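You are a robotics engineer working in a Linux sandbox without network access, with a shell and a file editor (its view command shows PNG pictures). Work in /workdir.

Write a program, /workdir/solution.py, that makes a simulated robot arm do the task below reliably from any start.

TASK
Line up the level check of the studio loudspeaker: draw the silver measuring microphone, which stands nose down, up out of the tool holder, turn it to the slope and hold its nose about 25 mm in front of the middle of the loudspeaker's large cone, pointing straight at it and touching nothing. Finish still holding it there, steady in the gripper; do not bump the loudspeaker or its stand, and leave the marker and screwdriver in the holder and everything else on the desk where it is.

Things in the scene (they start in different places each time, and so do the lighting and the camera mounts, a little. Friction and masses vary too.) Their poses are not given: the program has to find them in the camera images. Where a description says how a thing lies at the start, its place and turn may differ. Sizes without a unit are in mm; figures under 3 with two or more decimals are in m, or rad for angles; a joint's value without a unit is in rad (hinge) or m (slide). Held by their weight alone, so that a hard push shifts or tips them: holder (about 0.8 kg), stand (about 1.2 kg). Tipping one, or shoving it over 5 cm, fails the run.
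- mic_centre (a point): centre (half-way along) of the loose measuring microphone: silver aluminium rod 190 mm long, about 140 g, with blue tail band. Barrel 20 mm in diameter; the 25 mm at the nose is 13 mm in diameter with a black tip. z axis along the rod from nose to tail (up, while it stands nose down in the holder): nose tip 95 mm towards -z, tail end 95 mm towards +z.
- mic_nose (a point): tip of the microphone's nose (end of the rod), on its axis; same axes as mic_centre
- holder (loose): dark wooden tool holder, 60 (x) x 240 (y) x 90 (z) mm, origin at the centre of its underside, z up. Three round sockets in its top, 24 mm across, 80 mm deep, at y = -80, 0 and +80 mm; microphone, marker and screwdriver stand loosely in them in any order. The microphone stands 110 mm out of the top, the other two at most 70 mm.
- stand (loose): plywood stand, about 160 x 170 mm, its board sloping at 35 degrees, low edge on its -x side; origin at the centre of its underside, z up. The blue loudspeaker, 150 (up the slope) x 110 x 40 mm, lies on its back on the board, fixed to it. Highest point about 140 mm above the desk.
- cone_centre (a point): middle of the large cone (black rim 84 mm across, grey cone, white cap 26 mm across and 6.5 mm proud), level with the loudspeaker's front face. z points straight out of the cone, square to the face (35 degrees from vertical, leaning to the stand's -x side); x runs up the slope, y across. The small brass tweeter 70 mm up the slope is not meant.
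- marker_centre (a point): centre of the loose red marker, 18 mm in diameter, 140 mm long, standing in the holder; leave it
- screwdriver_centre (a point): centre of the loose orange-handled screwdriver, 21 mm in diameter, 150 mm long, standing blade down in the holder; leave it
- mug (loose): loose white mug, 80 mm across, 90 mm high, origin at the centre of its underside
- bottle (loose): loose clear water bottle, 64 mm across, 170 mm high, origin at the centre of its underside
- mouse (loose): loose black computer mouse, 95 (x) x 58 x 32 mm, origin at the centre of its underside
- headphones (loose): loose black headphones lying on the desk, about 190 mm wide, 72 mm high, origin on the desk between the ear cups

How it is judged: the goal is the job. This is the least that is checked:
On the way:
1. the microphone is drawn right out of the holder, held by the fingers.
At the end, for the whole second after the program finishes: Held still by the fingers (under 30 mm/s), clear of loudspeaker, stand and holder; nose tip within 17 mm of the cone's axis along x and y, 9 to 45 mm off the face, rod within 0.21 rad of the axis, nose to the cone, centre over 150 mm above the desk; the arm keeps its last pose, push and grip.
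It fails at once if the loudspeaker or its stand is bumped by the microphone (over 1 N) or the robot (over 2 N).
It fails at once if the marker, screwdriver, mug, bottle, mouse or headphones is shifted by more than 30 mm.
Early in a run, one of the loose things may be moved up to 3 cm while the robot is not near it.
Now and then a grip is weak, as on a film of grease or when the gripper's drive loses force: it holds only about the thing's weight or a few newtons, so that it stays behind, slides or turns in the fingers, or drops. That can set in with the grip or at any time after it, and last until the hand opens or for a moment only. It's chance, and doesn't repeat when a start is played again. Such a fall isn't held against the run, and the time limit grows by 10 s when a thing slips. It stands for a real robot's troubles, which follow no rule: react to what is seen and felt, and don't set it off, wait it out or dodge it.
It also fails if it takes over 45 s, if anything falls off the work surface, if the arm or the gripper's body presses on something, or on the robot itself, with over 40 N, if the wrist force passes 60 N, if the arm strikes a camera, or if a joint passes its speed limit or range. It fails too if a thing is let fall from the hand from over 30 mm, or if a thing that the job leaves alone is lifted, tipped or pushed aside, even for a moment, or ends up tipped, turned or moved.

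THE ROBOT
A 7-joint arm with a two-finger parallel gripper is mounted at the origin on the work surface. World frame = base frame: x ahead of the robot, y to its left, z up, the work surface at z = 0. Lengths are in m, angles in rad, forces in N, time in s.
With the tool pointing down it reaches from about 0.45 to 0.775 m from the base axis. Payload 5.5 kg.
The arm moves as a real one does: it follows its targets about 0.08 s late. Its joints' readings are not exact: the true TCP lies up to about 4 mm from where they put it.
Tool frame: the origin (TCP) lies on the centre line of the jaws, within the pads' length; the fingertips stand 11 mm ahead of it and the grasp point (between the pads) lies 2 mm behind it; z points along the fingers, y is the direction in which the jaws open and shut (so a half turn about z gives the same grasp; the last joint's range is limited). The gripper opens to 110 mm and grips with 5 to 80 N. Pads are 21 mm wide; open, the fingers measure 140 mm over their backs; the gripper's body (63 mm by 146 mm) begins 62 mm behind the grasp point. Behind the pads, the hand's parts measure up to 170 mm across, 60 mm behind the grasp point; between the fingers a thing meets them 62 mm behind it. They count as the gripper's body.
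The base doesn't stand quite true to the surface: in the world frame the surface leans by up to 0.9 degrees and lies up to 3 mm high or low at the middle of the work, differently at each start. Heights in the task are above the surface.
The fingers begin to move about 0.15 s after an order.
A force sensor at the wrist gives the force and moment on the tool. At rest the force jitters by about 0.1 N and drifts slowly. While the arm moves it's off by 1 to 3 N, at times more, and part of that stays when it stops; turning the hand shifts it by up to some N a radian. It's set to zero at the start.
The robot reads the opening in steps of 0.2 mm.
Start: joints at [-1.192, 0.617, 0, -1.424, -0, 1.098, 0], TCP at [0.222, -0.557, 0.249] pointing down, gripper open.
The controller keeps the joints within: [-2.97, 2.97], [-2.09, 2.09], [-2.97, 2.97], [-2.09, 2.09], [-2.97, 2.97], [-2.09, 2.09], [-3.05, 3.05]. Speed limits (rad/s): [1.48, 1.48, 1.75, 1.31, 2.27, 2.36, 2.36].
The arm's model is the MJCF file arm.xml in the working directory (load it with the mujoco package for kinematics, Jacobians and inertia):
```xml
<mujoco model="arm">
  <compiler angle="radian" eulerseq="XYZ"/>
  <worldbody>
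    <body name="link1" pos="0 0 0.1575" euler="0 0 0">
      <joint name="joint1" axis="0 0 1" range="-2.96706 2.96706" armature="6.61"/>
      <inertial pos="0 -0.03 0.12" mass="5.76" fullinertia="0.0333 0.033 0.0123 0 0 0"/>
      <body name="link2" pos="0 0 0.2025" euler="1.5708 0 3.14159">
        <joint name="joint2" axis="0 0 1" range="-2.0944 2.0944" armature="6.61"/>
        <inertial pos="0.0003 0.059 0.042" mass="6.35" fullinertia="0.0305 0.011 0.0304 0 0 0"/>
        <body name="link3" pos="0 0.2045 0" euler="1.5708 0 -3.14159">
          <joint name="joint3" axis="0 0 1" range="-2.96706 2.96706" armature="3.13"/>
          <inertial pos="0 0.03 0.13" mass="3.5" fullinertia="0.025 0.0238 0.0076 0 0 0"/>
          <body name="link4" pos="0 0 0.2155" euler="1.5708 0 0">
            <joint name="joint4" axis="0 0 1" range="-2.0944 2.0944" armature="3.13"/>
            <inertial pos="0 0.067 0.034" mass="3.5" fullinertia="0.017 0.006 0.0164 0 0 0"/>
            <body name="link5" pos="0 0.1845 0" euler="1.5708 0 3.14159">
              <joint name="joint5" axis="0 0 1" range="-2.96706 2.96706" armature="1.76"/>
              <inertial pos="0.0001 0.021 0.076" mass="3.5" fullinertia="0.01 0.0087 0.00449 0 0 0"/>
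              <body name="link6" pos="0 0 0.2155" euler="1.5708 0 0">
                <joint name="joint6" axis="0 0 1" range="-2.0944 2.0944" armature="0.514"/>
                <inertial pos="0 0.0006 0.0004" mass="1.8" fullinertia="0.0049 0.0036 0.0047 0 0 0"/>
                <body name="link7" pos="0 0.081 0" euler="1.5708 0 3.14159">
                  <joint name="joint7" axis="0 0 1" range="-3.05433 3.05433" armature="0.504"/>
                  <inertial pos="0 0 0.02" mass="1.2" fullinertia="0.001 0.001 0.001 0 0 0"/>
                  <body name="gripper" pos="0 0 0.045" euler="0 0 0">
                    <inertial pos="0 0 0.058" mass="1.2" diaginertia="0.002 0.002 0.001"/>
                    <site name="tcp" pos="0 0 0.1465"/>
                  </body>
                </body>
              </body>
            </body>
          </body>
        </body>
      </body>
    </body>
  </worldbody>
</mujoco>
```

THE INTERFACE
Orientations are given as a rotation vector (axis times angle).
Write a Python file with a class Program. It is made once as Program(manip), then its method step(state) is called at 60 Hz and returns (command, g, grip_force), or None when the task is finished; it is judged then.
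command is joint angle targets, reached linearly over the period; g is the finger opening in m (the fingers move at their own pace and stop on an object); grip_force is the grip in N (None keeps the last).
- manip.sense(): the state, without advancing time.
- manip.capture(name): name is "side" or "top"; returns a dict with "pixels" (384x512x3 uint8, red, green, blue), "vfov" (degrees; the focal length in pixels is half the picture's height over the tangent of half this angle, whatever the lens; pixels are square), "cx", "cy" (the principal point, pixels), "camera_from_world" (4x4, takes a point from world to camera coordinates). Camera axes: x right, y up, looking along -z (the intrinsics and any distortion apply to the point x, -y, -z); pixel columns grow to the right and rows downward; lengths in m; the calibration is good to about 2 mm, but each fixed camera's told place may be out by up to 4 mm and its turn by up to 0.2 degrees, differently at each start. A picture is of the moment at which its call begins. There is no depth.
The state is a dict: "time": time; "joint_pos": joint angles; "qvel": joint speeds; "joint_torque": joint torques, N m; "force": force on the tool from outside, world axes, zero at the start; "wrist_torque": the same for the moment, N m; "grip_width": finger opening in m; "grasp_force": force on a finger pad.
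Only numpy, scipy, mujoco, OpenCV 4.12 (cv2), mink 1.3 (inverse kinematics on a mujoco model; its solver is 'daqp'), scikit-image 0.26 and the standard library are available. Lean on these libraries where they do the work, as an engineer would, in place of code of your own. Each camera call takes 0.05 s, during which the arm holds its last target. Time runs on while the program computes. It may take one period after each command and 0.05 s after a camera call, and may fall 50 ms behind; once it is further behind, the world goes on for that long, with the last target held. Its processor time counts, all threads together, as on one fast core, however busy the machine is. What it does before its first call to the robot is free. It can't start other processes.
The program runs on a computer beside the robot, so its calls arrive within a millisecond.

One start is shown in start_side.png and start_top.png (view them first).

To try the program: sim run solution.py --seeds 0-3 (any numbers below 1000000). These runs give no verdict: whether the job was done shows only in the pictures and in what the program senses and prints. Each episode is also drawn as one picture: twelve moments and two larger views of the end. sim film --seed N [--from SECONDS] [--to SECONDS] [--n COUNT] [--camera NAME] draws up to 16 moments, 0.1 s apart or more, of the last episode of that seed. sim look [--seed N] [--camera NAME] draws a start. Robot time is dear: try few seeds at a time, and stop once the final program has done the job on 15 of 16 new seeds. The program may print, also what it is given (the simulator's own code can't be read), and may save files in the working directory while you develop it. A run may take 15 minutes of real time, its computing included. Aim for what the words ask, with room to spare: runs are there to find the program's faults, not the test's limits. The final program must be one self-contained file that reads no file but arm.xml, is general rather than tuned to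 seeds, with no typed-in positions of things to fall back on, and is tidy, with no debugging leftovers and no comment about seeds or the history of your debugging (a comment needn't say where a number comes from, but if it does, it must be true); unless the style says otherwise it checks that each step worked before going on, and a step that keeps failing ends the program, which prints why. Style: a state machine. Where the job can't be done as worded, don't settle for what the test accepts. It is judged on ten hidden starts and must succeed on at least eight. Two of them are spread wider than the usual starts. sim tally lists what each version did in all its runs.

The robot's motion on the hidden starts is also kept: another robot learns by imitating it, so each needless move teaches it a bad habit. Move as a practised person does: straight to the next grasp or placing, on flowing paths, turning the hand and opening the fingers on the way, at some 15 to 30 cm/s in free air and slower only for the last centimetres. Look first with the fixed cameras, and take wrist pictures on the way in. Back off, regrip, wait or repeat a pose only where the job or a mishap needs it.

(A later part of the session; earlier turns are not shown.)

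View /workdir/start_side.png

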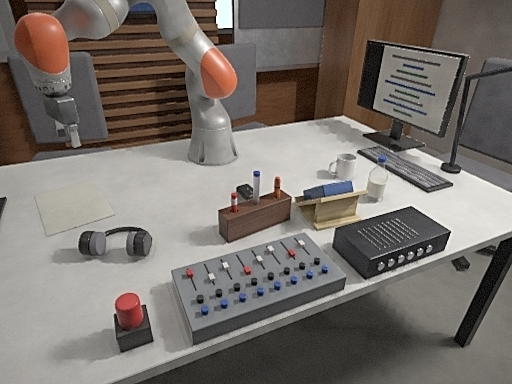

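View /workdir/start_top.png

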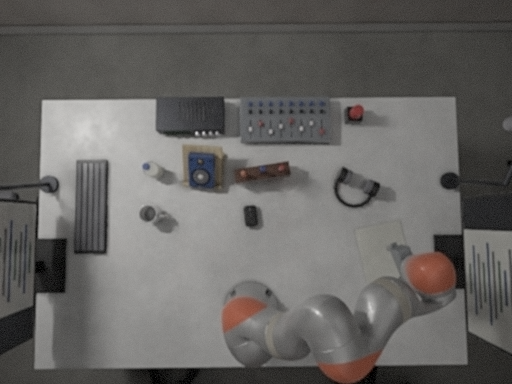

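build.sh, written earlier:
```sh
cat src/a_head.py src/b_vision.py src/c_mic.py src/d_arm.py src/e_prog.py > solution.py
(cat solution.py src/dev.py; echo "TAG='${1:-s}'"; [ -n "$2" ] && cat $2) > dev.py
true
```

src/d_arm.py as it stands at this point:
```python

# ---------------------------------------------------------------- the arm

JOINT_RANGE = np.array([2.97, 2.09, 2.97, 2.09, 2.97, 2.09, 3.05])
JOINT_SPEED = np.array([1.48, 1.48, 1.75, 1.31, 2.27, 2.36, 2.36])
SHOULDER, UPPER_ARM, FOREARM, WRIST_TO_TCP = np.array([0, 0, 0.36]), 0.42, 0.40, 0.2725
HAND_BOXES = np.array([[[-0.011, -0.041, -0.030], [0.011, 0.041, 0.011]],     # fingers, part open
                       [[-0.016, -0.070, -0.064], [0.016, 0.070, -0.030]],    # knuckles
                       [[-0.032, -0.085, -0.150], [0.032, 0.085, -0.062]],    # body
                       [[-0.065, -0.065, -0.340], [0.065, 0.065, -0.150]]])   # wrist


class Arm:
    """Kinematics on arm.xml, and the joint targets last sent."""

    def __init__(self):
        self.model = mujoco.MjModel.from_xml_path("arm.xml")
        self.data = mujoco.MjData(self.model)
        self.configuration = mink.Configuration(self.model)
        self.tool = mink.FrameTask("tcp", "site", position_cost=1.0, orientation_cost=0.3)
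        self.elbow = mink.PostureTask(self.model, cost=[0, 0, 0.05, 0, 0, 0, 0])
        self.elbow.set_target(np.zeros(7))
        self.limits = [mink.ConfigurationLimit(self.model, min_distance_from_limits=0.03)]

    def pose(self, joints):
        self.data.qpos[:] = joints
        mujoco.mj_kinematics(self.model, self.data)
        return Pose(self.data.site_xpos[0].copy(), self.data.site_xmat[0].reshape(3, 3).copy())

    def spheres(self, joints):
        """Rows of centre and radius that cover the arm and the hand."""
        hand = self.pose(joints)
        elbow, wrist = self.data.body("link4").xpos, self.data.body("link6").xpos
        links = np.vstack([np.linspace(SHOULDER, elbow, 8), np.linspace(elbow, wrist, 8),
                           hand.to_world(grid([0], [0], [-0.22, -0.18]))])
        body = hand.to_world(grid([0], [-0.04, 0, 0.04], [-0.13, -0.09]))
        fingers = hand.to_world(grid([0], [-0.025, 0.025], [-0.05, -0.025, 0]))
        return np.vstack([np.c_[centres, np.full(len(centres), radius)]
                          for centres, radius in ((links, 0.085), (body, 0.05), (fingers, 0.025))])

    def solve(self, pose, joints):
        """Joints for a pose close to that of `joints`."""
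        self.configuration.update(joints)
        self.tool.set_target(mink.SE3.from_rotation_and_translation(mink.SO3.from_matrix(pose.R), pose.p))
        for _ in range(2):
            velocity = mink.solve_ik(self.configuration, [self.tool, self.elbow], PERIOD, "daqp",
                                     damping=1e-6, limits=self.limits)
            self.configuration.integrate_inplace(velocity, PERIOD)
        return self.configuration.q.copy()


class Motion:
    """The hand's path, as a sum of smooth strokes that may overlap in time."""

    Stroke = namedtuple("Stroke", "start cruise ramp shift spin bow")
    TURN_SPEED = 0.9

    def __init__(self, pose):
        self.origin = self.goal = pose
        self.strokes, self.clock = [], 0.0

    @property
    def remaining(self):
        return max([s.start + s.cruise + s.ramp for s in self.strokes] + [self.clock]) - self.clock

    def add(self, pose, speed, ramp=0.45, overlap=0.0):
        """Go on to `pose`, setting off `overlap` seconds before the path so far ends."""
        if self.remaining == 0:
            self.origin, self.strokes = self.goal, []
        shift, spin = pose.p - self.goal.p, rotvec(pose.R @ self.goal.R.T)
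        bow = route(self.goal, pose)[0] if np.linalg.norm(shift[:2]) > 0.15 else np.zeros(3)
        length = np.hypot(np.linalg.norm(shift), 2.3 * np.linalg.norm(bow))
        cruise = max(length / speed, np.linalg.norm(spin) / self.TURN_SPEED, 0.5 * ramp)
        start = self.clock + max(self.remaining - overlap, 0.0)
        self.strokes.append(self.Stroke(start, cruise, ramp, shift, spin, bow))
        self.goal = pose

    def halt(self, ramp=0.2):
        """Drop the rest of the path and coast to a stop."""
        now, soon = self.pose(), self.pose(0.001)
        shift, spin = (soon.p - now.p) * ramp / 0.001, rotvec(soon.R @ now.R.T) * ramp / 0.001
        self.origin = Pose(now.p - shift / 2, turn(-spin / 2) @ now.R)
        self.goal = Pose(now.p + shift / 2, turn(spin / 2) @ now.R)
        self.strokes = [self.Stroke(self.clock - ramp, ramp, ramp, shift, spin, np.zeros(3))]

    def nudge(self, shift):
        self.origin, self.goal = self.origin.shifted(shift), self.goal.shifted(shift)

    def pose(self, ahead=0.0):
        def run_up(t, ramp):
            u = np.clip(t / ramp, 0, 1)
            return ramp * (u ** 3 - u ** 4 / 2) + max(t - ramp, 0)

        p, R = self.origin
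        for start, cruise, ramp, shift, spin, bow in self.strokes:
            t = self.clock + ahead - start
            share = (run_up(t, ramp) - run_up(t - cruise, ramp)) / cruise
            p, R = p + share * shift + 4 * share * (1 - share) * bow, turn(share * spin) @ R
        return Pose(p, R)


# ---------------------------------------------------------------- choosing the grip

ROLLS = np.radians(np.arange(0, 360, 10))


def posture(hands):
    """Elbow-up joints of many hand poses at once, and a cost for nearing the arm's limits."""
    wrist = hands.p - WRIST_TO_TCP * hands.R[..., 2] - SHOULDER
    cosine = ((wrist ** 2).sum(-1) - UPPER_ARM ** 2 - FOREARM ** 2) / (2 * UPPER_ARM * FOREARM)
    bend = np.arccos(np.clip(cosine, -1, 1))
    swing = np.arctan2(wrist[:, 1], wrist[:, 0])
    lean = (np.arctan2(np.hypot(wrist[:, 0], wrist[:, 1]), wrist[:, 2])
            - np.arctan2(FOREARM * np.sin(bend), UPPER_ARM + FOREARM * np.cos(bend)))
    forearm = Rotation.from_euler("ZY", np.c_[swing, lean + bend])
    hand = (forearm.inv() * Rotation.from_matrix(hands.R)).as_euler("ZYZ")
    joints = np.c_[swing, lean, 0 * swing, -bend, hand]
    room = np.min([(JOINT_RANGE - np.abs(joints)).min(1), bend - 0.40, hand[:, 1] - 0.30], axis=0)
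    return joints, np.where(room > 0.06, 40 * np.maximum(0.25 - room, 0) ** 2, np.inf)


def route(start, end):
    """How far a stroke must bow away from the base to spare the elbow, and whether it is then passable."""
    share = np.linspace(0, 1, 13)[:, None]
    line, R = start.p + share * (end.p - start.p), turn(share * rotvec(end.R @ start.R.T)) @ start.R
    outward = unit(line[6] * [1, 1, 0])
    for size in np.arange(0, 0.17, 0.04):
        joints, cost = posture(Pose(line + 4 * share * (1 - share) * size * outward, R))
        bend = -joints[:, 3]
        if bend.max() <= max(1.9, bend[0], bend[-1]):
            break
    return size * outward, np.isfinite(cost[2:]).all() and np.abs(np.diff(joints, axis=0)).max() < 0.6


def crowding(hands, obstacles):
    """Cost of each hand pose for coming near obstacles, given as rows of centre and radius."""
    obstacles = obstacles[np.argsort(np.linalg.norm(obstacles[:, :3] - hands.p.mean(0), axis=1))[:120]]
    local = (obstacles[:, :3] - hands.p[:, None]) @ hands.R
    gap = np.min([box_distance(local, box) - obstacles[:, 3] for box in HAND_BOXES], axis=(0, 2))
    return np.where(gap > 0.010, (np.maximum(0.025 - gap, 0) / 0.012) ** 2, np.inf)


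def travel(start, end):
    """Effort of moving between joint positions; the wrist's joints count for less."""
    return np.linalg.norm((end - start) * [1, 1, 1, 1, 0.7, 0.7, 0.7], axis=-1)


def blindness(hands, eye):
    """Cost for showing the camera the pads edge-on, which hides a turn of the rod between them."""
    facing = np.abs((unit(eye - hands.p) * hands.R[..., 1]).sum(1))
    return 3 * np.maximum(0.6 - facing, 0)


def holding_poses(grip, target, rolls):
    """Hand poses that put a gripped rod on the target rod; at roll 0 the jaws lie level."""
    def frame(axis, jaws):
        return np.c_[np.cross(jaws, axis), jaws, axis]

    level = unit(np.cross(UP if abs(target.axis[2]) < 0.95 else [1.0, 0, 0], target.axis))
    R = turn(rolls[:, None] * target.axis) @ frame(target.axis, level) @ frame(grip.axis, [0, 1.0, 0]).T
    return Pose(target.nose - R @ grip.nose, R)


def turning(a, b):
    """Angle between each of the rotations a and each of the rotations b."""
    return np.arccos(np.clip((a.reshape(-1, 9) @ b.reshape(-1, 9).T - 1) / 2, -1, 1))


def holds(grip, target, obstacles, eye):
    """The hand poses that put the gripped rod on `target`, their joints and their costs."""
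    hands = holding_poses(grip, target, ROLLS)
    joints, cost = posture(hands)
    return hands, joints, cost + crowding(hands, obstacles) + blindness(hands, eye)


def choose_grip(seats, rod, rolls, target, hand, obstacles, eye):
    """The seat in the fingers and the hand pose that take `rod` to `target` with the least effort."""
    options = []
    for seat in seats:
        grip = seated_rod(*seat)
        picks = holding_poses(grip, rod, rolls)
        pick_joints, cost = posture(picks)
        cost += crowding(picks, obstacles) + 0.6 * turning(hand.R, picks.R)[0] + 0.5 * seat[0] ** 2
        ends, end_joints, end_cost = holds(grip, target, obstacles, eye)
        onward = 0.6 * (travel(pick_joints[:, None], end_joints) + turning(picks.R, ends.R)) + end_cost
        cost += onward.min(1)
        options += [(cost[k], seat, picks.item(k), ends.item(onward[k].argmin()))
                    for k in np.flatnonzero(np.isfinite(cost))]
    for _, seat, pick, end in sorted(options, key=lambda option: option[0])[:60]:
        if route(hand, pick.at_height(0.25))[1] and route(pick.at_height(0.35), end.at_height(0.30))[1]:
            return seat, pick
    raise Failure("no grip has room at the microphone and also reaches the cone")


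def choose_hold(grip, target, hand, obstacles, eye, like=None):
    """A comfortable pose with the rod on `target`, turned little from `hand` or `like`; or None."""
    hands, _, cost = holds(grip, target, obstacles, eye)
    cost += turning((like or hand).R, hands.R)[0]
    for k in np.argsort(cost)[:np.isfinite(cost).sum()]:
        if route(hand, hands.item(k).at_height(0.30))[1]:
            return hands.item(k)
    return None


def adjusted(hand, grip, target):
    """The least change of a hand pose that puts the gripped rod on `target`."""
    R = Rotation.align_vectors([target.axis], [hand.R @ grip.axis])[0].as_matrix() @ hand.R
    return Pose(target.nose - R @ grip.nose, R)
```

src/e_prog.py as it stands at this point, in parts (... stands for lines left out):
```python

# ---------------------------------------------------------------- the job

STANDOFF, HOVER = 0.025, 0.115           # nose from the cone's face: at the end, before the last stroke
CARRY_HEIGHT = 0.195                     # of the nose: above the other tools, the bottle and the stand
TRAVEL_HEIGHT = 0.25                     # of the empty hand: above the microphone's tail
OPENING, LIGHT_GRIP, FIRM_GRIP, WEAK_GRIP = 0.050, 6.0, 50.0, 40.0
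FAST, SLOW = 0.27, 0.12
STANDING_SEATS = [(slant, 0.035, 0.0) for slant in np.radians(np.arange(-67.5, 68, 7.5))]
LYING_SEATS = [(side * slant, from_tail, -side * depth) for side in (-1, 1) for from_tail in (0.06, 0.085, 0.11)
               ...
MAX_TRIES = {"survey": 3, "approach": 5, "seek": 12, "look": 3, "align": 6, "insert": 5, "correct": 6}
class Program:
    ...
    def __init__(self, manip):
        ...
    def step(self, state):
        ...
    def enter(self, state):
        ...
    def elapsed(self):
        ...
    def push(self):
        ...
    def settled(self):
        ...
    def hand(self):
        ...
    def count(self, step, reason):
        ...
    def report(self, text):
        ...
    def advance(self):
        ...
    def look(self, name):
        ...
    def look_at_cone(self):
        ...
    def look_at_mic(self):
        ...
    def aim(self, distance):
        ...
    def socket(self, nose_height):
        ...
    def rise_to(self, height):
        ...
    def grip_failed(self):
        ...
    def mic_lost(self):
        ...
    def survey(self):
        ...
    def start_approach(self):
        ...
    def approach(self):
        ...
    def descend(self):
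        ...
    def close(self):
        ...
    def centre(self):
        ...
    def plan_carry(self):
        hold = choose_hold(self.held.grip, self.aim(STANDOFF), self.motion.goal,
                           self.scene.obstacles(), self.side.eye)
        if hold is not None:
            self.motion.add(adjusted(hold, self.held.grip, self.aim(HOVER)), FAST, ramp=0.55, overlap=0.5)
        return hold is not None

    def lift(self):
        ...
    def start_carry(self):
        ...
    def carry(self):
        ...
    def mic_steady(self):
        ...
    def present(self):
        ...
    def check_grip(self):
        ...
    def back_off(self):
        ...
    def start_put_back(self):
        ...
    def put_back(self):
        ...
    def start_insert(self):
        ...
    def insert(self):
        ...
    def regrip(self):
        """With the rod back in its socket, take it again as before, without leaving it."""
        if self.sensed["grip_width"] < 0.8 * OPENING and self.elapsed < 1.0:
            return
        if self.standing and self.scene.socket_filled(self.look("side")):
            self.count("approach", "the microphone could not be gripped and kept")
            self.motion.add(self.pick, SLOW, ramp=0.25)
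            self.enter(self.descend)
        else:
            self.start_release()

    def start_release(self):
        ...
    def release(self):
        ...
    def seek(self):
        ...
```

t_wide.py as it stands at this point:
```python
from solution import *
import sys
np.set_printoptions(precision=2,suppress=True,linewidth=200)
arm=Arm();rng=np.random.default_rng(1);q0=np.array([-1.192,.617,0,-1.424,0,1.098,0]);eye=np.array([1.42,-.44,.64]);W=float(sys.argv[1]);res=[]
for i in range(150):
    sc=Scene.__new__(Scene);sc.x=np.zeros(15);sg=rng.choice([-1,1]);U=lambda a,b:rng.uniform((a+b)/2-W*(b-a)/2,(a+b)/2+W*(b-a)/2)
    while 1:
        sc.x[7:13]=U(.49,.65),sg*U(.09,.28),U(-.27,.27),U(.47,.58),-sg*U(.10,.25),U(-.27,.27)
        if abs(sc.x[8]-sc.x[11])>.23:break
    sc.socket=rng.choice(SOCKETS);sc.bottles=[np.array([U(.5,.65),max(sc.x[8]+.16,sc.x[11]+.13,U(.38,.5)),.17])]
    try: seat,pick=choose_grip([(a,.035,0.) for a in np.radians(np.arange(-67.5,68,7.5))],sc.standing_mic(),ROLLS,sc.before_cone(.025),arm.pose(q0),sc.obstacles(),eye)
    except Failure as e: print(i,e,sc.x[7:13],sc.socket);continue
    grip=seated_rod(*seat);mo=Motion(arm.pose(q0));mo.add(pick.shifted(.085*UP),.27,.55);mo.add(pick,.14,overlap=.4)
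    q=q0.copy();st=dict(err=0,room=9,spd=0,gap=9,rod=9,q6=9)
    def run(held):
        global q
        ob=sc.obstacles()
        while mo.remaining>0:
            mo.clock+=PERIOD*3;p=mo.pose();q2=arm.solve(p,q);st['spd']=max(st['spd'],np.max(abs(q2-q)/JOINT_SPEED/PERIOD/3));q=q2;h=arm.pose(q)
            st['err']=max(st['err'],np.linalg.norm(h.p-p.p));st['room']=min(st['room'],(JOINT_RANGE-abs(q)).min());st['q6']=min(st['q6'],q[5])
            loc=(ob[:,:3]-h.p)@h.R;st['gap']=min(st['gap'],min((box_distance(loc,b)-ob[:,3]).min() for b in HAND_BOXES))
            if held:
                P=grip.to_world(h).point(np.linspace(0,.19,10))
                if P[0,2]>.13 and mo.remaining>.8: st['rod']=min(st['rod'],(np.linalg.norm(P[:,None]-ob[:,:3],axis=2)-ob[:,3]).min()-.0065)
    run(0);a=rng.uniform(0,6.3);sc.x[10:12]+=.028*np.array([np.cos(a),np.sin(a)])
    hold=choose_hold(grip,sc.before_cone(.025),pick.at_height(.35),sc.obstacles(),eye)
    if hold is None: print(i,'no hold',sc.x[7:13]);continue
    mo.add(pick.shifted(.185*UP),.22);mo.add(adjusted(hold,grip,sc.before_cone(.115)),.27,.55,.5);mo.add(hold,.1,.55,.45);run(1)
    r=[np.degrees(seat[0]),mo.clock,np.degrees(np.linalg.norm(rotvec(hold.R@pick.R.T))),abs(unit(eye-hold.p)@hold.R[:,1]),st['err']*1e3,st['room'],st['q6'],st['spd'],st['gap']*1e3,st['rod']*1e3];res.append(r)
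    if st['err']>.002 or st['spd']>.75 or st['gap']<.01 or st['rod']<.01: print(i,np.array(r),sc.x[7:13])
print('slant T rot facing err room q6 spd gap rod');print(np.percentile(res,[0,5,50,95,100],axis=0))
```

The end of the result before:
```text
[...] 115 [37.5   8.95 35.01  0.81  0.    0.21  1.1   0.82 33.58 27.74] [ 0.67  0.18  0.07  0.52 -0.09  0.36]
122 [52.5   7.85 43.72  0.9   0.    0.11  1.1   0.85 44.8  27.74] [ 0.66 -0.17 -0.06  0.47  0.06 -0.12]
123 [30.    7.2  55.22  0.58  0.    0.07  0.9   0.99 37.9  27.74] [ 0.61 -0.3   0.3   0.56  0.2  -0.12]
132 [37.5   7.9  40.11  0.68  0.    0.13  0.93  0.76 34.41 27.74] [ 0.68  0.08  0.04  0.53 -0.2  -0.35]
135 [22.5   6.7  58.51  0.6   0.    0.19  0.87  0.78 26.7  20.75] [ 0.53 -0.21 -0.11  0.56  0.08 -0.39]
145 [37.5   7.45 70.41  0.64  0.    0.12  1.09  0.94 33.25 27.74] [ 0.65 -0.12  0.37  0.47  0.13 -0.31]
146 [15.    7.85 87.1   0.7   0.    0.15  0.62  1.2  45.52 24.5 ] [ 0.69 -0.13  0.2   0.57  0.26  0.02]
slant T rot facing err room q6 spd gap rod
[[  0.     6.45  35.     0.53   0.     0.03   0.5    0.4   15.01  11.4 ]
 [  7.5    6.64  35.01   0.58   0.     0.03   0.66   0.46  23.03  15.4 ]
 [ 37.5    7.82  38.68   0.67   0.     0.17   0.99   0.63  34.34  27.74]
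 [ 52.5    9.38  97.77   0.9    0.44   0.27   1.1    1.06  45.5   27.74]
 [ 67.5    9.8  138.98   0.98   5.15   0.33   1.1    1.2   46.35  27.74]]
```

```bash
cd /workdir; python - <<'E'
s=open('src/d_arm.py').read()
s=s.replace("np.arange(0, 0.17, 0.04)","np.arange(0, 0.13, 0.02)").replace("if bend.max() <= max(1.9, bend[0], bend[-1]):","if bend.max() <= max(1.93, bend[0], bend[-1]) + 0.03:")
s=s.replace('''    """How far a stroke must bow away from the base to spare the elbow, and whether it is then passable."""''','''    """How far a stroke must bow away from the base to spare the elbow, and the cost of that detour."""''')
s=s.replace('''    return size * outward, np.isfinite(cost[2:]).all() and np.abs(np.diff(joints, axis=0)).max() < 0.6
''','''    passable = np.isfinite(cost[2:]).all() and np.abs(np.diff(joints, axis=0)).max() < 0.6
    return size * outward, 10 * size if passable else np.inf
''')
a=s.index("def holds(");b=s.index("def adjusted(")
s=s[:a]+'''def holds(grip, target, obstacles, eye):
    """The hand poses from which a last straight stroke puts the rod on `target`: poses, joints, costs."""
    ends = holding_poses(grip, target, ROLLS)
    hands = ends.shifted(LAST_STROKE * target.axis)
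    joints, cost = posture(hands)
    return hands, joints, np.maximum(cost, posture(ends)[1]) + crowding(ends, obstacles) + blindness(ends, eye)


def cheapest(costs, detour):
    """Index of the least cost plus detour(index), trying as few detours as possible; or None."""
    best, least = None, np.inf
    for k in np.argsort(costs)[:40]:
        if costs[k] < least and (total := costs[k] + detour(k)) < least:
            best, least = k, total
    return best


def choose_grip(seats, rod, rolls, target, hand, obstacles, eye):
    """The seat in the fingers and the hand pose that take `rod` to `target` with the least effort."""
    options, costs = [], []
    for seat in seats:
        grip = seated_rod(*seat)
        picks = holding_poses(grip, rod, rolls)
        pick_joints, cost = posture(picks)
        cost += crowding(picks, obstacles) + 0.6 * turning(hand.R, picks.R)[0] + 0.3 * seat[0] ** 2
        ends, end_joints, end_cost = holds(grip, target, obstacles, eye)
        onward = 0.6 * (travel(pick_joints[:, None], end_joints) + turning(picks.R, ends.R)) + end_cost
        options += [(seat, picks.item(k), ends.item(end)) for k, end in enumerate(onward.argmin(1))]
        costs += list(cost + onward.min(1))

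    def detour(k):
        _, pick, end = options[k]
        return 0.4 * route(hand, pick.at_height(0.25))[1] + route(pick.at_height(0.35), end)[1]

    best = cheapest(costs, detour)
    if best is None:
        raise Failure("no grip has room at the microphone and also reaches the cone")
    return options[best][:2]


def choose_hold(grip, target, hand, obstacles, eye, like=None):
    """A comfortable pose, a last stroke short of `target` and turned little from `hand` or `like`; or None."""
    hands, _, costs = holds(grip, target, obstacles, eye)
    best = cheapest(costs + turning((like or hand).R, hands.R)[0], lambda k: route(hand, hands.item(k))[1])
    return None if best is None else hands.item(best)


'''+s[b:]
s=s.replace("ROLLS = np.radians(np.arange(0, 360, 10))","ROLLS = np.radians(np.arange(0, 360, 10))\nLAST_STROKE = 0.090")
open('src/d_arm.py','w').write(s)
s=open('src/e_prog.py').read()
s=s.replace("STANDOFF, HOVER = 0.025, 0.115           # nose from the cone's face: at the end, before the last stroke","STANDOFF = 0.025                         # of the nose from the cone's face\nHOVER = STANDOFF + LAST_STROKE")
s=s.replace("self.motion.add(adjusted(hold, self.held.grip, self.aim(HOVER)), FAST","self.motion.add(hold, FAST")
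open('src/e_prog.py','w').write(s)
E
sh build.sh; sed -i 's/mo.add(hold,.1,/mo.add(adjusted(hold,grip,sc.before_cone(.025)),.1,/; s/\]>.75 or/]>.85 or/' t_wide.py
python t_wide.py 1 & python t_wide.py 1.5 > w.txt; wait; cat w.txt
```

```text
4 [30.    7.15 68.92  0.63  0.    0.05  0.85  1.16 28.59 27.74] [ 0.63 -0.2  -0.13  0.57  0.15  0.01]
8 [37.5   6.65 40.19  0.59  0.    0.04  0.95  0.91 25.99 23.1 ] [ 0.53 -0.24 -0.16  0.55  0.13  0.18]
11 [37.5   6.7  49.92  0.68  0.    0.08  1.    0.86 25.35 11.22] [ 0.5  -0.14  0.14  0.52  0.13 -0.07]
12 [30.    7.45 75.44  0.61  0.    0.09  0.94  1.09 37.09 27.74] [ 0.62 -0.23 -0.07  0.51  0.18 -0.21]
26 [30.    7.2  66.45  0.59  0.    0.12  0.92  1.05 24.06 27.74] [ 0.63 -0.15 -0.26  0.55  0.13 -0.22]
39 [45.    7.1  77.    0.6   0.85  0.03  1.07  0.9  24.84 20.06] [ 0.59 -0.16  0.26  0.51  0.17  0.17]
43 [37.5   7.1  36.77  0.76  0.95  0.03  0.96  1.   25.99 16.23] [ 0.56 -0.18  0.16  0.52  0.2   0.2 ]
44 [30.    7.15 58.49  0.62  0.    0.06  0.88  0.99 25.15 27.74] [ 0.58 -0.2  -0.2   0.55  0.21 -0.04]
51 [37.5   6.85 41.15  0.64  1.44  0.03  0.93  0.94 25.2  25.58] [ 0.54 -0.23 -0.1   0.52  0.18  0.21]
52 [37.5   7.2  71.21  0.64  0.76  0.03  0.95  1.12 27.92 27.74] [ 0.63 -0.12 -0.04  0.52  0.14  0.05]
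56 [30.    7.35 57.53  0.62  0.    0.08  0.9   0.95 25.7  27.74] [ 0.58 -0.18 -0.16  0.52  0.26 -0.06]
65 [37.5   7.65 35.6   0.87  0.    0.22  0.98  0.9  29.   27.74] [ 0.63 -0.23 -0.16  0.54  0.2   0.23]
70 [37.5   7.2  83.78  0.58  0.    0.04  0.94  1.08 43.87 27.74] [ 0.63 -0.15 -0.1   0.54  0.17  0.13]
80 [37.5   7.5  81.29  0.57  0.    0.19  0.96  0.86 31.36 27.74] [ 0.64 -0.18 -0.24  0.56  0.24  0.25]
86 [37.5   7.9  35.05  0.92  0.    0.14  1.1   1.03 26.8  27.74] [ 0.64 -0.25 -0.1   0.5   0.22 -0.14]
91 [37.5   7.15 42.01  0.7   2.93  0.03  1.01  0.9  25.75 27.74] [ 0.54 -0.24 -0.24  0.51  0.24  0.06]
92 [30.    7.45 82.06  0.6   0.    0.17  0.81  1.   42.17 24.71] [ 0.65 -0.2   0.04  0.57  0.26  0.27]
112 [37.5   7.5  72.87  0.69  0.    0.09  0.96  1.03 28.28 27.74] [ 0.64 -0.12 -0.03  0.49  0.21  0.09]
119 [37.5   7.2  80.54  0.66  0.    0.03  0.94  1.04 43.9  26.69] [ 0.61 -0.11  0.08  0.53  0.18  0.24]
125 [37.5   7.25 39.1   0.74  0.    0.04  1.05  0.88 25.99 26.04] [ 0.54 -0.25 -0.02  0.47  0.25 -0.04]
130 [30.    8.05 35.41  0.89  0.    0.23  0.93  0.96 23.51 21.74] [ 0.61 -0.27  0.1   0.54  0.23  0.08]
136 [45.    7.55 35.08  0.86  0.    0.08  1.1   0.87 22.4  27.74] [ 0.58 -0.24 -0.26  0.47  0.21  0.04]
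142 [37.5   6.55 40.3   0.58  2.4   0.03  0.96  0.98 25.94 23.52] [ 0.53 -0.25 -0.23  0.56  0.08  0.01]
143 [37.5   7.2  64.37  0.56  1.55  0.03  1.05  0.99 39.8  24.63] [ 0.57 -0.14  0.14  0.49  0.16 -0.26]
147 [45.    6.95 35.08  0.66  2.28  0.03  1.04  1.02 22.12 19.78] [ 0.57 -0.24  0.25  0.48  0.1   0.13]
149 [45.    7.5  35.06  0.86  0.    0.12  1.1   0.88 22.82 27.74] [ 0.59 -0.23 -0.22  0.45  0.09 -0.21]
slant T rot facing err room q6 spd gap rod
[[ 15.     6.55  35.     0.52   0.     0.03   0.78   0.41  16.71  11.22]
 [ 22.5    6.75  35.01   0.57   0.     0.03   0.88   0.43  22.82  16.45]
 [ 37.5    7.75  37.19   0.67   0.     0.19   1.08   0.6   31.04  27.74]
 [ 52.5    9.1   93.63   0.89   0.81   0.3    1.1    1.03  45.06  27.74]
 [ 60.     9.4  124.23   0.97   2.93   0.32   1.1    1.16  45.43  27.74]]
4 [30.    7.35 86.58  0.64  0.    0.12  0.87  1.06 38.87 27.74] [ 0.65 -0.21 -0.19  0.59  0.15  0.01]
11 [37.5   7.2  69.06  0.66  0.    0.05  0.97  0.86 28.12 23.32] [ 0.55 -0.23 -0.04  0.52  0.27  0.18]
17 [22.5   7.35 74.21  0.61  0.    0.09  0.85  1.19 35.04 27.37] [ 0.57 -0.32 -0.17  0.56  0.19 -0.24]
31 [ 7.5   7.85 72.95  0.65  0.    0.22  0.75  0.91 32.51 27.74] [ 0.65 -0.26 -0.3   0.58  0.28 -0.26]
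36 [45.    7.25 81.28  0.65  1.82  0.03  1.06  0.88 25.54 18.2 ] [ 0.6  -0.15  0.39  0.5   0.16  0.25]
40 [37.5   7.   35.7   0.71  0.8   0.03  0.94  0.97 25.93 14.23] [ 0.55 -0.18  0.24  0.53  0.21  0.3 ]
41 [30.    7.2  57.56  0.62  0.    0.06  0.9   0.97 24.44 27.74] [ 0.58 -0.21 -0.3   0.57  0.22 -0.06]
50 [22.5   7.65 68.61  0.66  0.    0.17  0.68  0.92 44.78 27.74] [ 0.69 -0.05  0.26  0.57  0.25  0.17]
54 [30.    7.4  67.21  0.62  0.    0.1   0.79  1.07 42.16 27.74] [ 0.67 -0.22  0.39  0.54  0.27  0.32]
62 [45.    7.   41.91  0.84  0.    0.04  1.1   0.87 26.   27.74] [ 0.54 -0.12  0.18  0.45  0.15 -0.11]
70 [52.5   8.   35.    0.99  0.    0.21  1.1   0.86 31.58 27.74] [ 0.68 -0.25  0.3   0.49  0.24  0.35]
80 [30.    8.55 35.06  0.95  0.    0.24  1.1   0.97 41.66 27.74] [ 0.67 -0.29 -0.16  0.48  0.24 -0.21]
84 no hold [ 0.57  0.31  0.23  0.43 -0.1  -0.09]
85 [37.5   7.2  43.01  0.6   4.68  0.03  0.95  0.91 25.99 27.74] [ 0.53 -0.27 -0.36  0.5   0.27  0.09]
86 [22.5   7.6  88.98  0.57  0.    0.23  0.67  1.06 45.06 23.73] [ 0.69 -0.21  0.06  0.6   0.29  0.4 ]
98 [37.5   6.75 66.81  0.68  0.    0.06  1.05  0.92 29.95 27.74] [ 0.56 -0.28  0.19  0.5   0.09 -0.21]
101 no hold [ 0.63 -0.24  0.26  0.46  0.1   0.2 ]
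112 [45.    8.8  35.34  0.93  0.    0.27  1.1   0.85 25.73 27.74] [ 0.68 -0.29 -0.28  0.47  0.28  0.09]
123 [30.    7.2  55.22  0.57  0.    0.07  0.9   0.99 37.9  27.74] [ 0.61 -0.3   0.3   0.56  0.2  -0.12]
145 [37.5   7.45 70.41  0.62  0.    0.12  1.09  0.94 33.25 27.74] [ 0.65 -0.12  0.37  0.47  0.13 -0.31]
146 [15.    7.85 87.1   0.69  0.    0.15  0.62  1.2  45.52 24.5 ] [ 0.69 -0.13  0.2   0.57  0.26  0.02]
slant T rot facing err room q6 spd gap rod
[[ -7.5    6.4   35.     0.47   0.     0.03   0.62   0.38  15.01  11.18]
 [  7.5    6.7   35.01   0.56   0.     0.05   0.74   0.43  18.92  16.17]
 [ 37.5    7.85  38.08   0.66   0.     0.18   1.07   0.61  32.74  27.74]
 [ 60.     9.3   98.24   0.89   0.     0.27   1.1    0.97  45.5   27.74]
 [ 67.5    9.75 138.98   0.99   4.68   0.33   1.1    1.2   46.27  27.74]]
```

```bash
cd /workdir; sed 's/for i in range(150)/for i in range(9)/; s/q=q2;h=arm.pose(q)/i in(4,8) and round(mo.clock*20)%4==0 and print(i,round(mo.clock,2),q2,(q2-q)*20,p.p,[np.linalg.norm(s.bow).round(2) for s in mo.strokes]);q=q2;h=arm.pose(q)/' t_wide.py > t_w2.py; python t_w2.py 1 | cut -c1-170 | sed 's/np.float64//g'
```

```text
4 0.2 [-1.18  0.62  0.   -1.43 -0.    1.1   0.01] [ 0.11 -0.01  0.   -0.02 -0.01  0.06  0.07] [ 0.23 -0.55  0.25] [(0.0), (0.0)]
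4 0.4 [-1.13  0.61  0.   -1.43 -0.    1.13  0.04] [ 0.34 -0.01  0.   -0.02 -0.02  0.19  0.23] [ 0.25 -0.53  0.25] [(0.0), (0.0)]
4 0.6 [-1.05  0.62  0.   -1.43 -0.    1.18  0.1 ] [ 0.45  0.04 -0.    0.05  0.02  0.28  0.28] [ 0.29 -0.5   0.25] [(0.0), (0.0)]
4 0.8 [-0.96  0.63  0.   -1.41  0.    1.24  0.15] [ 0.44  0.1  -0.    0.13  0.06  0.3   0.27] [ 0.33 -0.46  0.25] [(0.0), (0.0)]
4 1.0 [-0.87  0.66  0.   -1.37  0.02  1.3   0.2 ] [ 0.43  0.15 -0.    0.22  0.09  0.33  0.25] [ 0.37 -0.43  0.25] [(0.0), (0.0)]
4 1.2 [-0.78  0.7   0.   -1.31  0.04  1.37  0.25] [ 0.42  0.21 -0.    0.31  0.12  0.35  0.23] [ 0.41 -0.39  0.25] [(0.0), (0.0)]
4 1.4 [-0.7   0.74  0.   -1.24  0.07  1.45  0.29] [ 0.4   0.26 -0.    0.41  0.14  0.38  0.21] [ 0.45 -0.36  0.25] [(0.0), (0.0)]
4 1.6 [-0.63  0.8   0.   -1.14  0.1   1.53  0.33] [ 0.37  0.32 -0.    0.52  0.17  0.42  0.21] [ 0.49 -0.32  0.25] [(0.0), (0.0)]
4 1.8 [-0.55  0.88  0.   -1.02  0.14  1.62  0.38] [ 0.35  0.39 -0.    0.65  0.18  0.47  0.21] [ 0.53 -0.29  0.25] [(0.0), (0.0)]
4 2.0 [-0.49  0.97  0.   -0.87  0.18  1.72  0.42] [0.33 0.49 0.   0.84 0.21 0.55 0.23] [ 0.57 -0.25  0.25] [(0.0), (0.0)]
4 2.2 [-0.43  1.07  0.   -0.7   0.22  1.83  0.46] [0.23 0.47 0.   0.83 0.18 0.5  0.2 ] [ 0.61 -0.22  0.25] [(0.0), (0.0)]
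4 2.4 [-0.41  1.13  0.   -0.6   0.24  1.88  0.48] [ 0.07  0.22 -0.    0.22  0.05  0.04  0.04] [ 0.62 -0.2   0.24] [(0.0), (0.0)]
4 2.6 [-0.41  1.15  0.   -0.61  0.24  1.84  0.48] [ 0.    0.11  0.   -0.14 -0.02 -0.24 -0.06] [ 0.63 -0.2   0.22] [(0.0), (0.0)]
4 2.8 [-0.41  1.18  0.   -0.64  0.23  1.8   0.47] [ 0.    0.13 -0.   -0.09 -0.01 -0.22 -0.05] [ 0.63 -0.2   0.19] [(0.0), (0.0)]
4 3.0 [-0.41  1.2   0.   -0.65  0.23  1.77  0.46] [ 0.    0.07 -0.   -0.03 -0.   -0.1  -0.02] [ 0.63 -0.2   0.17] [(0.0), (0.0)]
4 3.2 [-0.41  1.2  -0.   -0.65  0.23  1.76  0.46] [ 0.  0. -0. -0. -0. -0. -0.] [ 0.63 -0.2   0.16] [(0.0), (0.0)]
4 3.4 [-0.41  1.2   0.   -0.65  0.23  1.76  0.46] [-0.   -0.05  0.    0.02  0.    0.06  0.01] [ 0.63 -0.2   0.17] [(0.0), (0.0), (0.0)]
4 3.6 [-0.41  1.18  0.   -0.63  0.23  1.8   0.47] [-0.   -0.17  0.    0.11  0.02  0.28  0.07] [ 0.63 -0.2   0.19] [(0.0), (0.0), (0.0)]
4 3.8 [-0.41  1.14  0.   -0.59  0.24  1.88  0.48] [-0.   -0.16  0.    0.24  0.03  0.39  0.1 ] [ 0.63 -0.2   0.23] [(0.0), (0.0), (0.0)]
4 4.0 [-0.41  1.12  0.   -0.53  0.25  1.96  0.51] [-0.   -0.09  0.    0.38  0.05  0.46  0.12] [ 0.63 -0.2   0.28] [(0.0), (0.0), (0.0)]
4 4.2 [-0.4   1.09  0.   -0.46  0.25  2.04  0.53] [ 0.05 -0.21 -0.    0.1  -0.    0.25  0.01] [ 0.62 -0.2   0.32] [(0.0), (0.0), (0.0)]
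4 4.4 [-0.37  0.98  0.   -0.62  0.22  1.97  0.47] [ 0.22 -0.78  0.   -1.26 -0.21 -0.69 -0.42] [ 0.61 -0.18  0.34] [(0.0), (0.0), (0.0)]
4 4.6 [-0.31  0.81  0.   -0.92  0.18  1.79  0.37] [ 0.38 -0.83 -0.   -1.44 -0.24 -0.96 -0.47] [ 0.59 -0.14  0.34] [(0.0), (0.0), (0.0)]
4 4.8 [-0.22  0.66 -0.   -1.16  0.13  1.62  0.3 ] [ 0.43 -0.68 -0.   -1.12 -0.19 -0.81 -0.32] [ 0.56 -0.09  0.33] [(0.0), (0.0), (0.0)]
4 5.0 [-0.13  0.54 -0.   -1.36  0.1   1.47  0.25] [ 0.49 -0.58 -0.   -0.93 -0.19 -0.72 -0.2 ] [ 0.53 -0.04  0.33] [(0.0), (0.0), (0.0)]
4 5.2 [-0.02  0.43 -0.   -1.53  0.06  1.33  0.23] [ 0.56 -0.51  0.   -0.78 -0.21 -0.65 -0.08] [0.51 0.   0.32] [(0.0), (0.0), (0.0)]
4 5.4 [ 0.1   0.34 -0.   -1.67  0.01  1.21  0.23] [ 0.63 -0.43  0.   -0.66 -0.25 -0.58  0.06] [0.48 0.05 0.31] [(0.0), (0.0), (0.0)]
4 5.6 [ 0.23  0.27 -0.   -1.78 -0.05  1.1   0.26] [ 0.71 -0.34  0.   -0.54 -0.32 -0.5   0.21] [0.45 0.1  0.31] [(0.0), (0.0), (0.0)]
4 5.8 [ 0.36  0.22 -0.   -1.86 -0.11  1.03  0.31] [ 0.51 -0.14  0.   -0.29 -0.27 -0.3   0.23] [0.43 0.13 0.3 ] [(0.0), (0.0), (0.0)]
4 6.0 [ 0.41  0.22 -0.   -1.89 -0.14  0.99  0.33] [ 0.09  0.1   0.   -0.04 -0.08 -0.17  0.05] [0.43 0.15 0.29] [(0.0), (0.0), (0.0)]
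4 6.2 [ 0.4   0.26  0.   -1.88 -0.14  0.95  0.33] [-0.05  0.22  0.    0.05 -0.01 -0.17 -0.02] [0.44 0.15 0.28] [(0.0), (0.0), (0.0)]
4 6.4 [ 0.39  0.31  0.   -1.87 -0.15  0.92  0.32] [-0.05  0.22 -0.    0.06 -0.02 -0.17 -0.02] [0.45 0.15 0.26] [(0.0), (0.0), (0.0)]
4 6.6 [ 0.38  0.35  0.   -1.86 -0.15  0.89  0.32] [-0.05  0.23 -0.    0.07 -0.02 -0.16 -0.02] [0.46 0.15 0.25] [(0.0), (0.0), (0.0)]
4 6.8 [ 0.38  0.39  0.   -1.84 -0.15  0.86  0.32] [-0.03  0.15 -0.    0.06 -0.01 -0.1  -0.01] [0.47 0.15 0.23] [(0.0), (0.0), (0.0)]
4 7.0 [ 0.37  0.4  -0.   -1.84 -0.15  0.85  0.32] [-0.01  0.04 -0.    0.01 -0.   -0.02 -0.  ] [0.47 0.15 0.23] [(0.0), (0.0), (0.0)]
4 [30.    7.15 68.92  0.63  0.    0.05  0.85  1.16 28.59 27.74] [ 0.63 -0.2  -0.13  0.57  0.15  0.01]
8 0.2 [-1.18  0.62  0.   -1.42 -0.    1.11  0.  ] [ 0.12 -0.01  0.   -0.01 -0.05  0.08  0.  ] [ 0.23 -0.55  0.25] [(0.0), (0.0)]
8 0.4 [-1.12  0.62  0.   -1.43 -0.03  1.15  0.  ] [ 0.39  0.    0.   -0.   -0.15  0.28  0.  ] [ 0.25 -0.53  0.25] [(0.0), (0.0)]
8 0.6 [-1.02  0.62  0.   -1.42 -0.06  1.22 -0.  ] [ 0.53  0.07 -0.    0.07 -0.15  0.4  -0.02] [ 0.28 -0.49  0.25] [(0.0), (0.0)]
8 0.8 [-0.92  0.65  0.   -1.39 -0.09  1.3  -0.01] [ 0.53  0.13 -0.    0.16 -0.11  0.43 -0.05] [ 0.32 -0.46  0.25] [(0.0), (0.0)]
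8 1.0 [-0.81  0.68  0.   -1.35 -0.1   1.39 -0.02] [ 0.53  0.2  -0.    0.25 -0.07  0.46 -0.08] [ 0.36 -0.42  0.25] [(0.0), (0.0)]
8 1.2 [-0.71  0.73  0.   -1.29 -0.11  1.49 -0.04] [ 0.52  0.26 -0.    0.35 -0.04  0.5  -0.12] [ 0.39 -0.38  0.25] [(0.0), (0.0)]
8 1.4 [-0.61  0.79  0.   -1.2  -0.12  1.59 -0.07] [ 0.5   0.33 -0.    0.47 -0.02  0.54 -0.16] [ 0.43 -0.34  0.25] [(0.0), (0.0)]
8 1.6 [-0.51  0.86  0.   -1.09 -0.12  1.71 -0.11] [ 0.47  0.4  -0.    0.6  -0.01  0.59 -0.21] [ 0.47 -0.3   0.25] [(0.0), (0.0)]
8 1.8 [-0.42  0.95  0.   -0.96 -0.12  1.83 -0.16] [ 0.39  0.42 -0.    0.66 -0.01  0.57 -0.22] [ 0.5  -0.26  0.25] [(0.0), (0.0)]
8 2.0 [-0.37  1.01  0.   -0.87 -0.12  1.9  -0.19] [ 0.15  0.24 -0.    0.28 -0.01  0.17 -0.09] [ 0.52 -0.24  0.24] [(0.0), (0.0)]
8 2.2 [-0.37  1.04 -0.   -0.86 -0.12  1.88 -0.19] [ 0.    0.14 -0.   -0.08  0.01 -0.21  0.03] [ 0.53 -0.24  0.22] [(0.0), (0.0)]
8 2.4 [-0.37  1.07 -0.   -0.88 -0.12  1.83 -0.18] [ 0.    0.16  0.   -0.06  0.01 -0.22  0.03] [ 0.53 -0.24  0.2 ] [(0.0), (0.0)]
8 2.6 [-0.37  1.1  -0.   -0.89 -0.12  1.8  -0.18] [ 0.    0.12  0.   -0.02  0.   -0.14  0.02] [ 0.53 -0.24  0.17] [(0.0), (0.0)]
8 2.8 [-0.37  1.11 -0.   -0.89 -0.12  1.79 -0.18] [ 0.    0.01  0.   -0.    0.   -0.02  0.  ] [ 0.53 -0.24  0.16] [(0.0), (0.0)]
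8 3.0 [-0.37  1.11 -0.   -0.89 -0.12  1.79 -0.18] [-0.   -0.02 -0.    0.   -0.    0.02 -0.  ] [ 0.53 -0.24  0.16] [(0.0), (0.0), (0.0)]
8 3.2 [-0.37  1.09 -0.   -0.88 -0.12  1.81 -0.18] [-0.   -0.18 -0.    0.04 -0.01  0.22 -0.03] [ 0.53 -0.24  0.18] [(0.0), (0.0), (0.0)]
8 3.4 [-0.37  1.04 -0.   -0.86 -0.12  1.88 -0.19] [-0.   -0.23 -0.    0.13 -0.01  0.36 -0.05] [ 0.53 -0.24  0.22] [(0.0), (0.0), (0.0)]
8 3.6 [-0.37  1.   -0.   -0.83 -0.12  1.95 -0.2 ] [-0.   -0.19 -0.    0.21 -0.02  0.39 -0.05] [ 0.53 -0.24  0.27] [(0.0), (0.0), (0.0)]
8 3.8 [-0.36  0.97 -0.   -0.78 -0.13  2.03 -0.21] [ 0.02 -0.2   0.    0.19 -0.01  0.35 -0.05] [ 0.53 -0.23  0.31] [(0.0), (0.0), (0.0)]
8 4.0 [-0.35  0.89 -0.   -0.84 -0.12  2.02 -0.21] [ 0.15 -0.52 -0.   -0.65  0.11 -0.34  0.06] [ 0.52 -0.22  0.34] [(0.0), (0.0), (0.0)]
8 4.2 [-0.3   0.75  0.   -1.05 -0.09  1.88 -0.19] [ 0.3  -0.72  0.   -1.19  0.18 -0.87  0.12] [ 0.51 -0.18  0.34] [(0.0), (0.0), (0.0)]
8 4.4 [-0.23  0.62  0.   -1.27 -0.05  1.71 -0.16] [ 0.36 -0.64  0.   -1.    0.15 -0.79  0.12] [ 0.49 -0.13  0.33] [(0.0), (0.0), (0.0)]
8 4.6 [-0.15  0.5   0.   -1.45 -0.02  1.56 -0.14] [ 0.41 -0.56  0.   -0.85  0.13 -0.72  0.15] [ 0.47 -0.08  0.33] [(0.0), (0.0), (0.0)]
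8 4.8 [-0.06  0.4   0.   -1.6  -0.    1.43 -0.1 ] [ 0.48 -0.5   0.   -0.72  0.1  -0.67  0.2 ] [ 0.45 -0.03  0.32] [(0.0), (0.0), (0.0)]
8 5.0 [ 0.05  0.3   0.   -1.73  0.01  1.3  -0.05] [ 0.55 -0.43  0.   -0.62  0.05 -0.63  0.28] [0.43 0.02 0.31] [(0.0), (0.0), (0.0)]
8 5.2 [ 0.16  0.23  0.   -1.84  0.01  1.18  0.02] [ 0.57 -0.32 -0.   -0.46 -0.02 -0.54  0.35] [0.41 0.07 0.31] [(0.0), (0.0), (0.0)]
8 5.4 [ 0.24  0.2   0.   -1.9   0.01  1.1   0.07] [ 0.28 -0.04 -0.   -0.16 -0.03 -0.3   0.19] [0.4 0.1 0.3] [(0.0), (0.0), (0.0)]
8 5.6 [ 0.26  0.22 -0.   -1.9   0.    1.06  0.08] [ 0.    0.19  0.    0.04 -0.   -0.16 -0.  ] [0.41 0.11 0.29] [(0.0), (0.0), (0.0)]
8 5.8 [ 0.26  0.27  0.   -1.89  0.    1.03  0.08] [-0.01  0.23 -0.    0.06 -0.   -0.17 -0.01] [0.42 0.11 0.27] [(0.0), (0.0), (0.0)]
8 6.0 [ 0.26  0.31  0.   -1.88  0.    1.    0.08] [-0.01  0.23 -0.    0.08 -0.   -0.16 -0.01] [0.43 0.11 0.26] [(0.0), (0.0), (0.0)]
8 6.2 [ 0.25  0.36  0.   -1.86  0.    0.97  0.08] [-0.01  0.21 -0.    0.08 -0.   -0.13 -0.01] [0.44 0.12 0.24] [(0.0), (0.0), (0.0)]
8 6.4 [ 0.25  0.39  0.   -1.85  0.    0.95  0.08] [-0.    0.1  -0.    0.04 -0.   -0.06 -0.  ] [0.45 0.12 0.23] [(0.0), (0.0), (0.0)]
8 6.6 [ 0.25  0.39 -0.   -1.85  0.    0.95  0.07] [-0.  0.  0.  0. -0. -0. -0.] [0.45 0.12 0.23] [(0.0), (0.0), (0.0)]
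8 [37.5   6.65 40.19  0.59  0.    0.04  0.95  0.91 25.99 23.1 ] [ 0.53 -0.24 -0.16  0.55  0.13  0.18]
slant T rot facing err room q6 spd gap rod
[[22.5   6.65 35.02  0.53  0.    0.04  0.85  0.42 25.24 20.3 ]
 [25.5   6.71 35.17  0.56  0.    0.04  0.87  0.44 25.39 21.42]
 [45.    7.35 45.17  0.64  0.    0.11  1.08  0.56 30.1  27.74]
 [54.    8.13 79.32  0.78  0.    0.32  1.1   1.06 44.89 27.74]
 [60.    8.25 86.25  0.81  0.    0.32  1.1   1.16 44.97 27.74]]
```

```bash
cd /workdir; python - <<'E'
s=open('src/d_arm.py').read()
s=s.replace('''        pick_joints, cost = posture(picks)
''','''        pick_joints, cost = posture(picks)
        cost = np.maximum(cost, posture(picks.shifted((0.33 - picks.p[0, 2]) * UP))[1])
''')
s=s.replace("bend - 0.40,","0.6 * (bend - 0.35),")
open('src/d_arm.py','w').write(s)
s=open('src/e_prog.py').read()
s=s.replace("if self.standing and self.scene.socket_filled(self.look","if self.standing and self.reachable and self.scene.socket_filled(self.look")
open('src/e_prog.py','w').write(s)
E
sh build.sh; python t_wide.py 1 & python t_wide.py 1.5 > w.txt; wait; cat w.txt; sim run dev.py --seeds 4,12-18 2>&1 | grep -v drawn
```

```text
slant T rot facing err room q6 spd gap rod
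[[ 15.     6.75  35.     0.52   0.     0.07   0.78   0.4   16.71  12.26]
 [ 22.5    6.95  35.01   0.57   0.     0.12   0.88   0.43  22.94  16.78]
 [ 37.5    7.82  37.38   0.67   0.     0.22   1.09   0.56  33.39  27.74]
 [ 52.5    9.1  102.24   0.96   0.     0.3    1.1    0.76  45.13  27.74]
 [ 60.     9.4  127.03   0.97   0.     0.32   1.1    0.82  45.43  27.74]]
31 [ 7.5   7.85 81.71  0.65  0.    0.23  0.75  0.88 38.77 27.74] [ 0.65 -0.26 -0.3   0.58  0.28 -0.26]
84 no hold [ 0.57  0.31  0.23  0.43 -0.1  -0.09]
slant T rot facing err room q6 spd gap rod
[[ -7.5    6.5   35.     0.47   0.     0.07   0.64   0.34  14.96  11.14]
 [  7.5    6.74  35.01   0.56   0.     0.13   0.74   0.42  16.92  15.89]
 [ 37.5    7.85  37.63   0.66   0.     0.21   1.07   0.58  33.86  27.74]
 [ 64.5    9.3  111.33   0.92   0.     0.28   1.1    0.78  45.54  27.74]
 [ 67.5    9.75 138.98   0.98   0.     0.33   1.1    0.88  46.27  27.74]]
seed 4: ran (10.67 s)
  peaks (forces smoothed over 0.04 s; joint_speed as a share of its limit): {'wrist_N': 4.26, 'joint_speed': 0.42}
  printed:
    4.6 s: the stand has moved
    9.3 s: holding the nose 0.5 mm and 0.001 rad from the aim
    survey@0.00 approach@0.05 descend@3.75 close@4.68 lift@5.20 carry@6.30 present@7.90
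    data/s_1799224645055369873.pkl cpu max 79 med 0.0 seat [0.916 0.035 0.   ] held [ 0.92 36.33 -0.63 -0.56 -0.53  1.07] measured True
seed 12: ran (20.13 s)
  peaks (forces smoothed over 0.04 s; joint_speed as a share of its limit): {'wrist_N': 5.05, 'joint_speed': 0.75}
  printed:
    4.0 s: the stand has moved
    7.2 s: the grip force has faded
    7.6 s: putting the microphone back to grip it afresh
    18.8 s: holding the nose 0.9 mm and 0.002 rad from the aim
    survey@0.00 approach@0.05 descend@3.10 close@4.05 lift@4.53 carry@5.63 check_grip@7.23 put_back@7.57 insert@10.77 regrip@12.78 descend@13.03 close@14.08 lift@14.57 carry@15.67 present@17.33
    data/s_1799224659804115002.pkl cpu max 90 med 0.0 seat [0.262 0.035 0.   ] held [ 0.27 37.41 -1.3  -1.12 -0.28  1.93] measured True
seed 13: ran (9.27 s)
  peaks (forces smoothed over 0.04 s; joint_speed as a share of its limit): {'wrist_N': 5.25, 'joint_speed': 0.6}
  printed:
    3.3 s: the stand has moved
    7.9 s: holding the nose 0.6 mm and 0.001 rad from the aim
    survey@0.00 approach@0.05 descend@2.38 close@3.32 lift@3.93 carry@5.03 present@6.50
    data/s_1799224643731512006.pkl cpu max 92 med 0.0 seat [0.393 0.035 0.   ] held [ 0.4  35.41 -0.32  0.17  1.02  0.68] measured True
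seed 14: ran (10.33 s)
  peaks (forces smoothed over 0.04 s; joint_speed as a share of its limit): {'wrist_N': 3.54, 'joint_speed': 0.42}
  printed:
    3.5 s: the stand has moved
    9.0 s: holding the nose 1.3 mm and 0.002 rad from the aim
    survey@0.00 approach@0.05 descend@2.58 close@3.53 lift@4.02 carry@5.13 present@7.57
    data/s_1799224645091682349.pkl cpu max 93 med 0.0 seat [1.047 0.035 0.   ] held [ 1.05 36.25 -0.13 -0.34  0.81  1.96] measured True
seed 15: ran (10.58 s)
  peaks (forces smoothed over 0.04 s; joint_speed as a share of its limit): {'wrist_N': 4.47, 'joint_speed': 0.52}
  printed:
    4.4 s: the stand has moved
    9.2 s: holding the nose 1.0 mm and 0.001 rad from the aim
    survey@0.00 approach@0.05 descend@3.47 close@4.42 lift@4.90 carry@6.02 present@7.78
    data/s_1799224654581017206.pkl cpu max 80 med 0.0 seat [0.654 0.035 0.   ] held [ 0.67 36.59 -1.76  0.58  0.46  1.96] measured True
seed 16: ran (10.8 s)
  peaks (forces smoothed over 0.04 s; joint_speed as a share of its limit): {'wrist_N': 4.79, 'joint_speed': 0.7}
  printed:
    4.1 s: the stand has moved
    9.4 s: holding the nose 1.5 mm and 0.001 rad from the aim
    survey@0.00 approach@0.05 descend@3.23 close@4.18 lift@4.75 carry@5.87 present@8.00
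    data/s_1799224655980483757.pkl cpu max 90 med 0.0 seat [0.785 0.035 0.   ] held [ 0.79 37.12 -0.51 -3.08 -2.88  0.23] measured True
seed 17: ran (10.3 s)
  peaks (forces smoothed over 0.04 s; joint_speed as a share of its limit): {'wrist_N': 4.68, 'joint_speed': 0.46}
  printed:
    4.0 s: the stand has moved
    8.9 s: holding the nose 0.3 mm and 0.002 rad from the aim
    survey@0.00 approach@0.05 descend@3.17 close@4.10 lift@4.58 carry@5.68 present@7.50
    data/s_1799224655296636798.pkl cpu max 89 med 0.0 seat [0.785 0.035 0.   ] held [ 0.8  37.7  -2.58  0.19 -1.39  2.14] measured True
seed 18: ran (10.47 s)
  peaks (forces smoothed over 0.04 s; joint_speed as a share of its limit): {'wrist_N': 4.21, 'joint_speed': 0.57}
  printed:
    4.3 s: the stand has moved
    7.4 s: the stand has moved
    9.1 s: holding the nose 1.8 mm and 0.000 rad from the aim
    survey@0.00 approach@0.05 descend@3.47 close@4.35 lift@4.93 carry@6.03 present@7.47
    data/s_1799224663810426297.pkl cpu max 73 med 0.0 seat [1.178 0.035 0.   ] held [ 1.17 37.06  0.32 -2.64 -2.22  1.44] measured True
8 run
```

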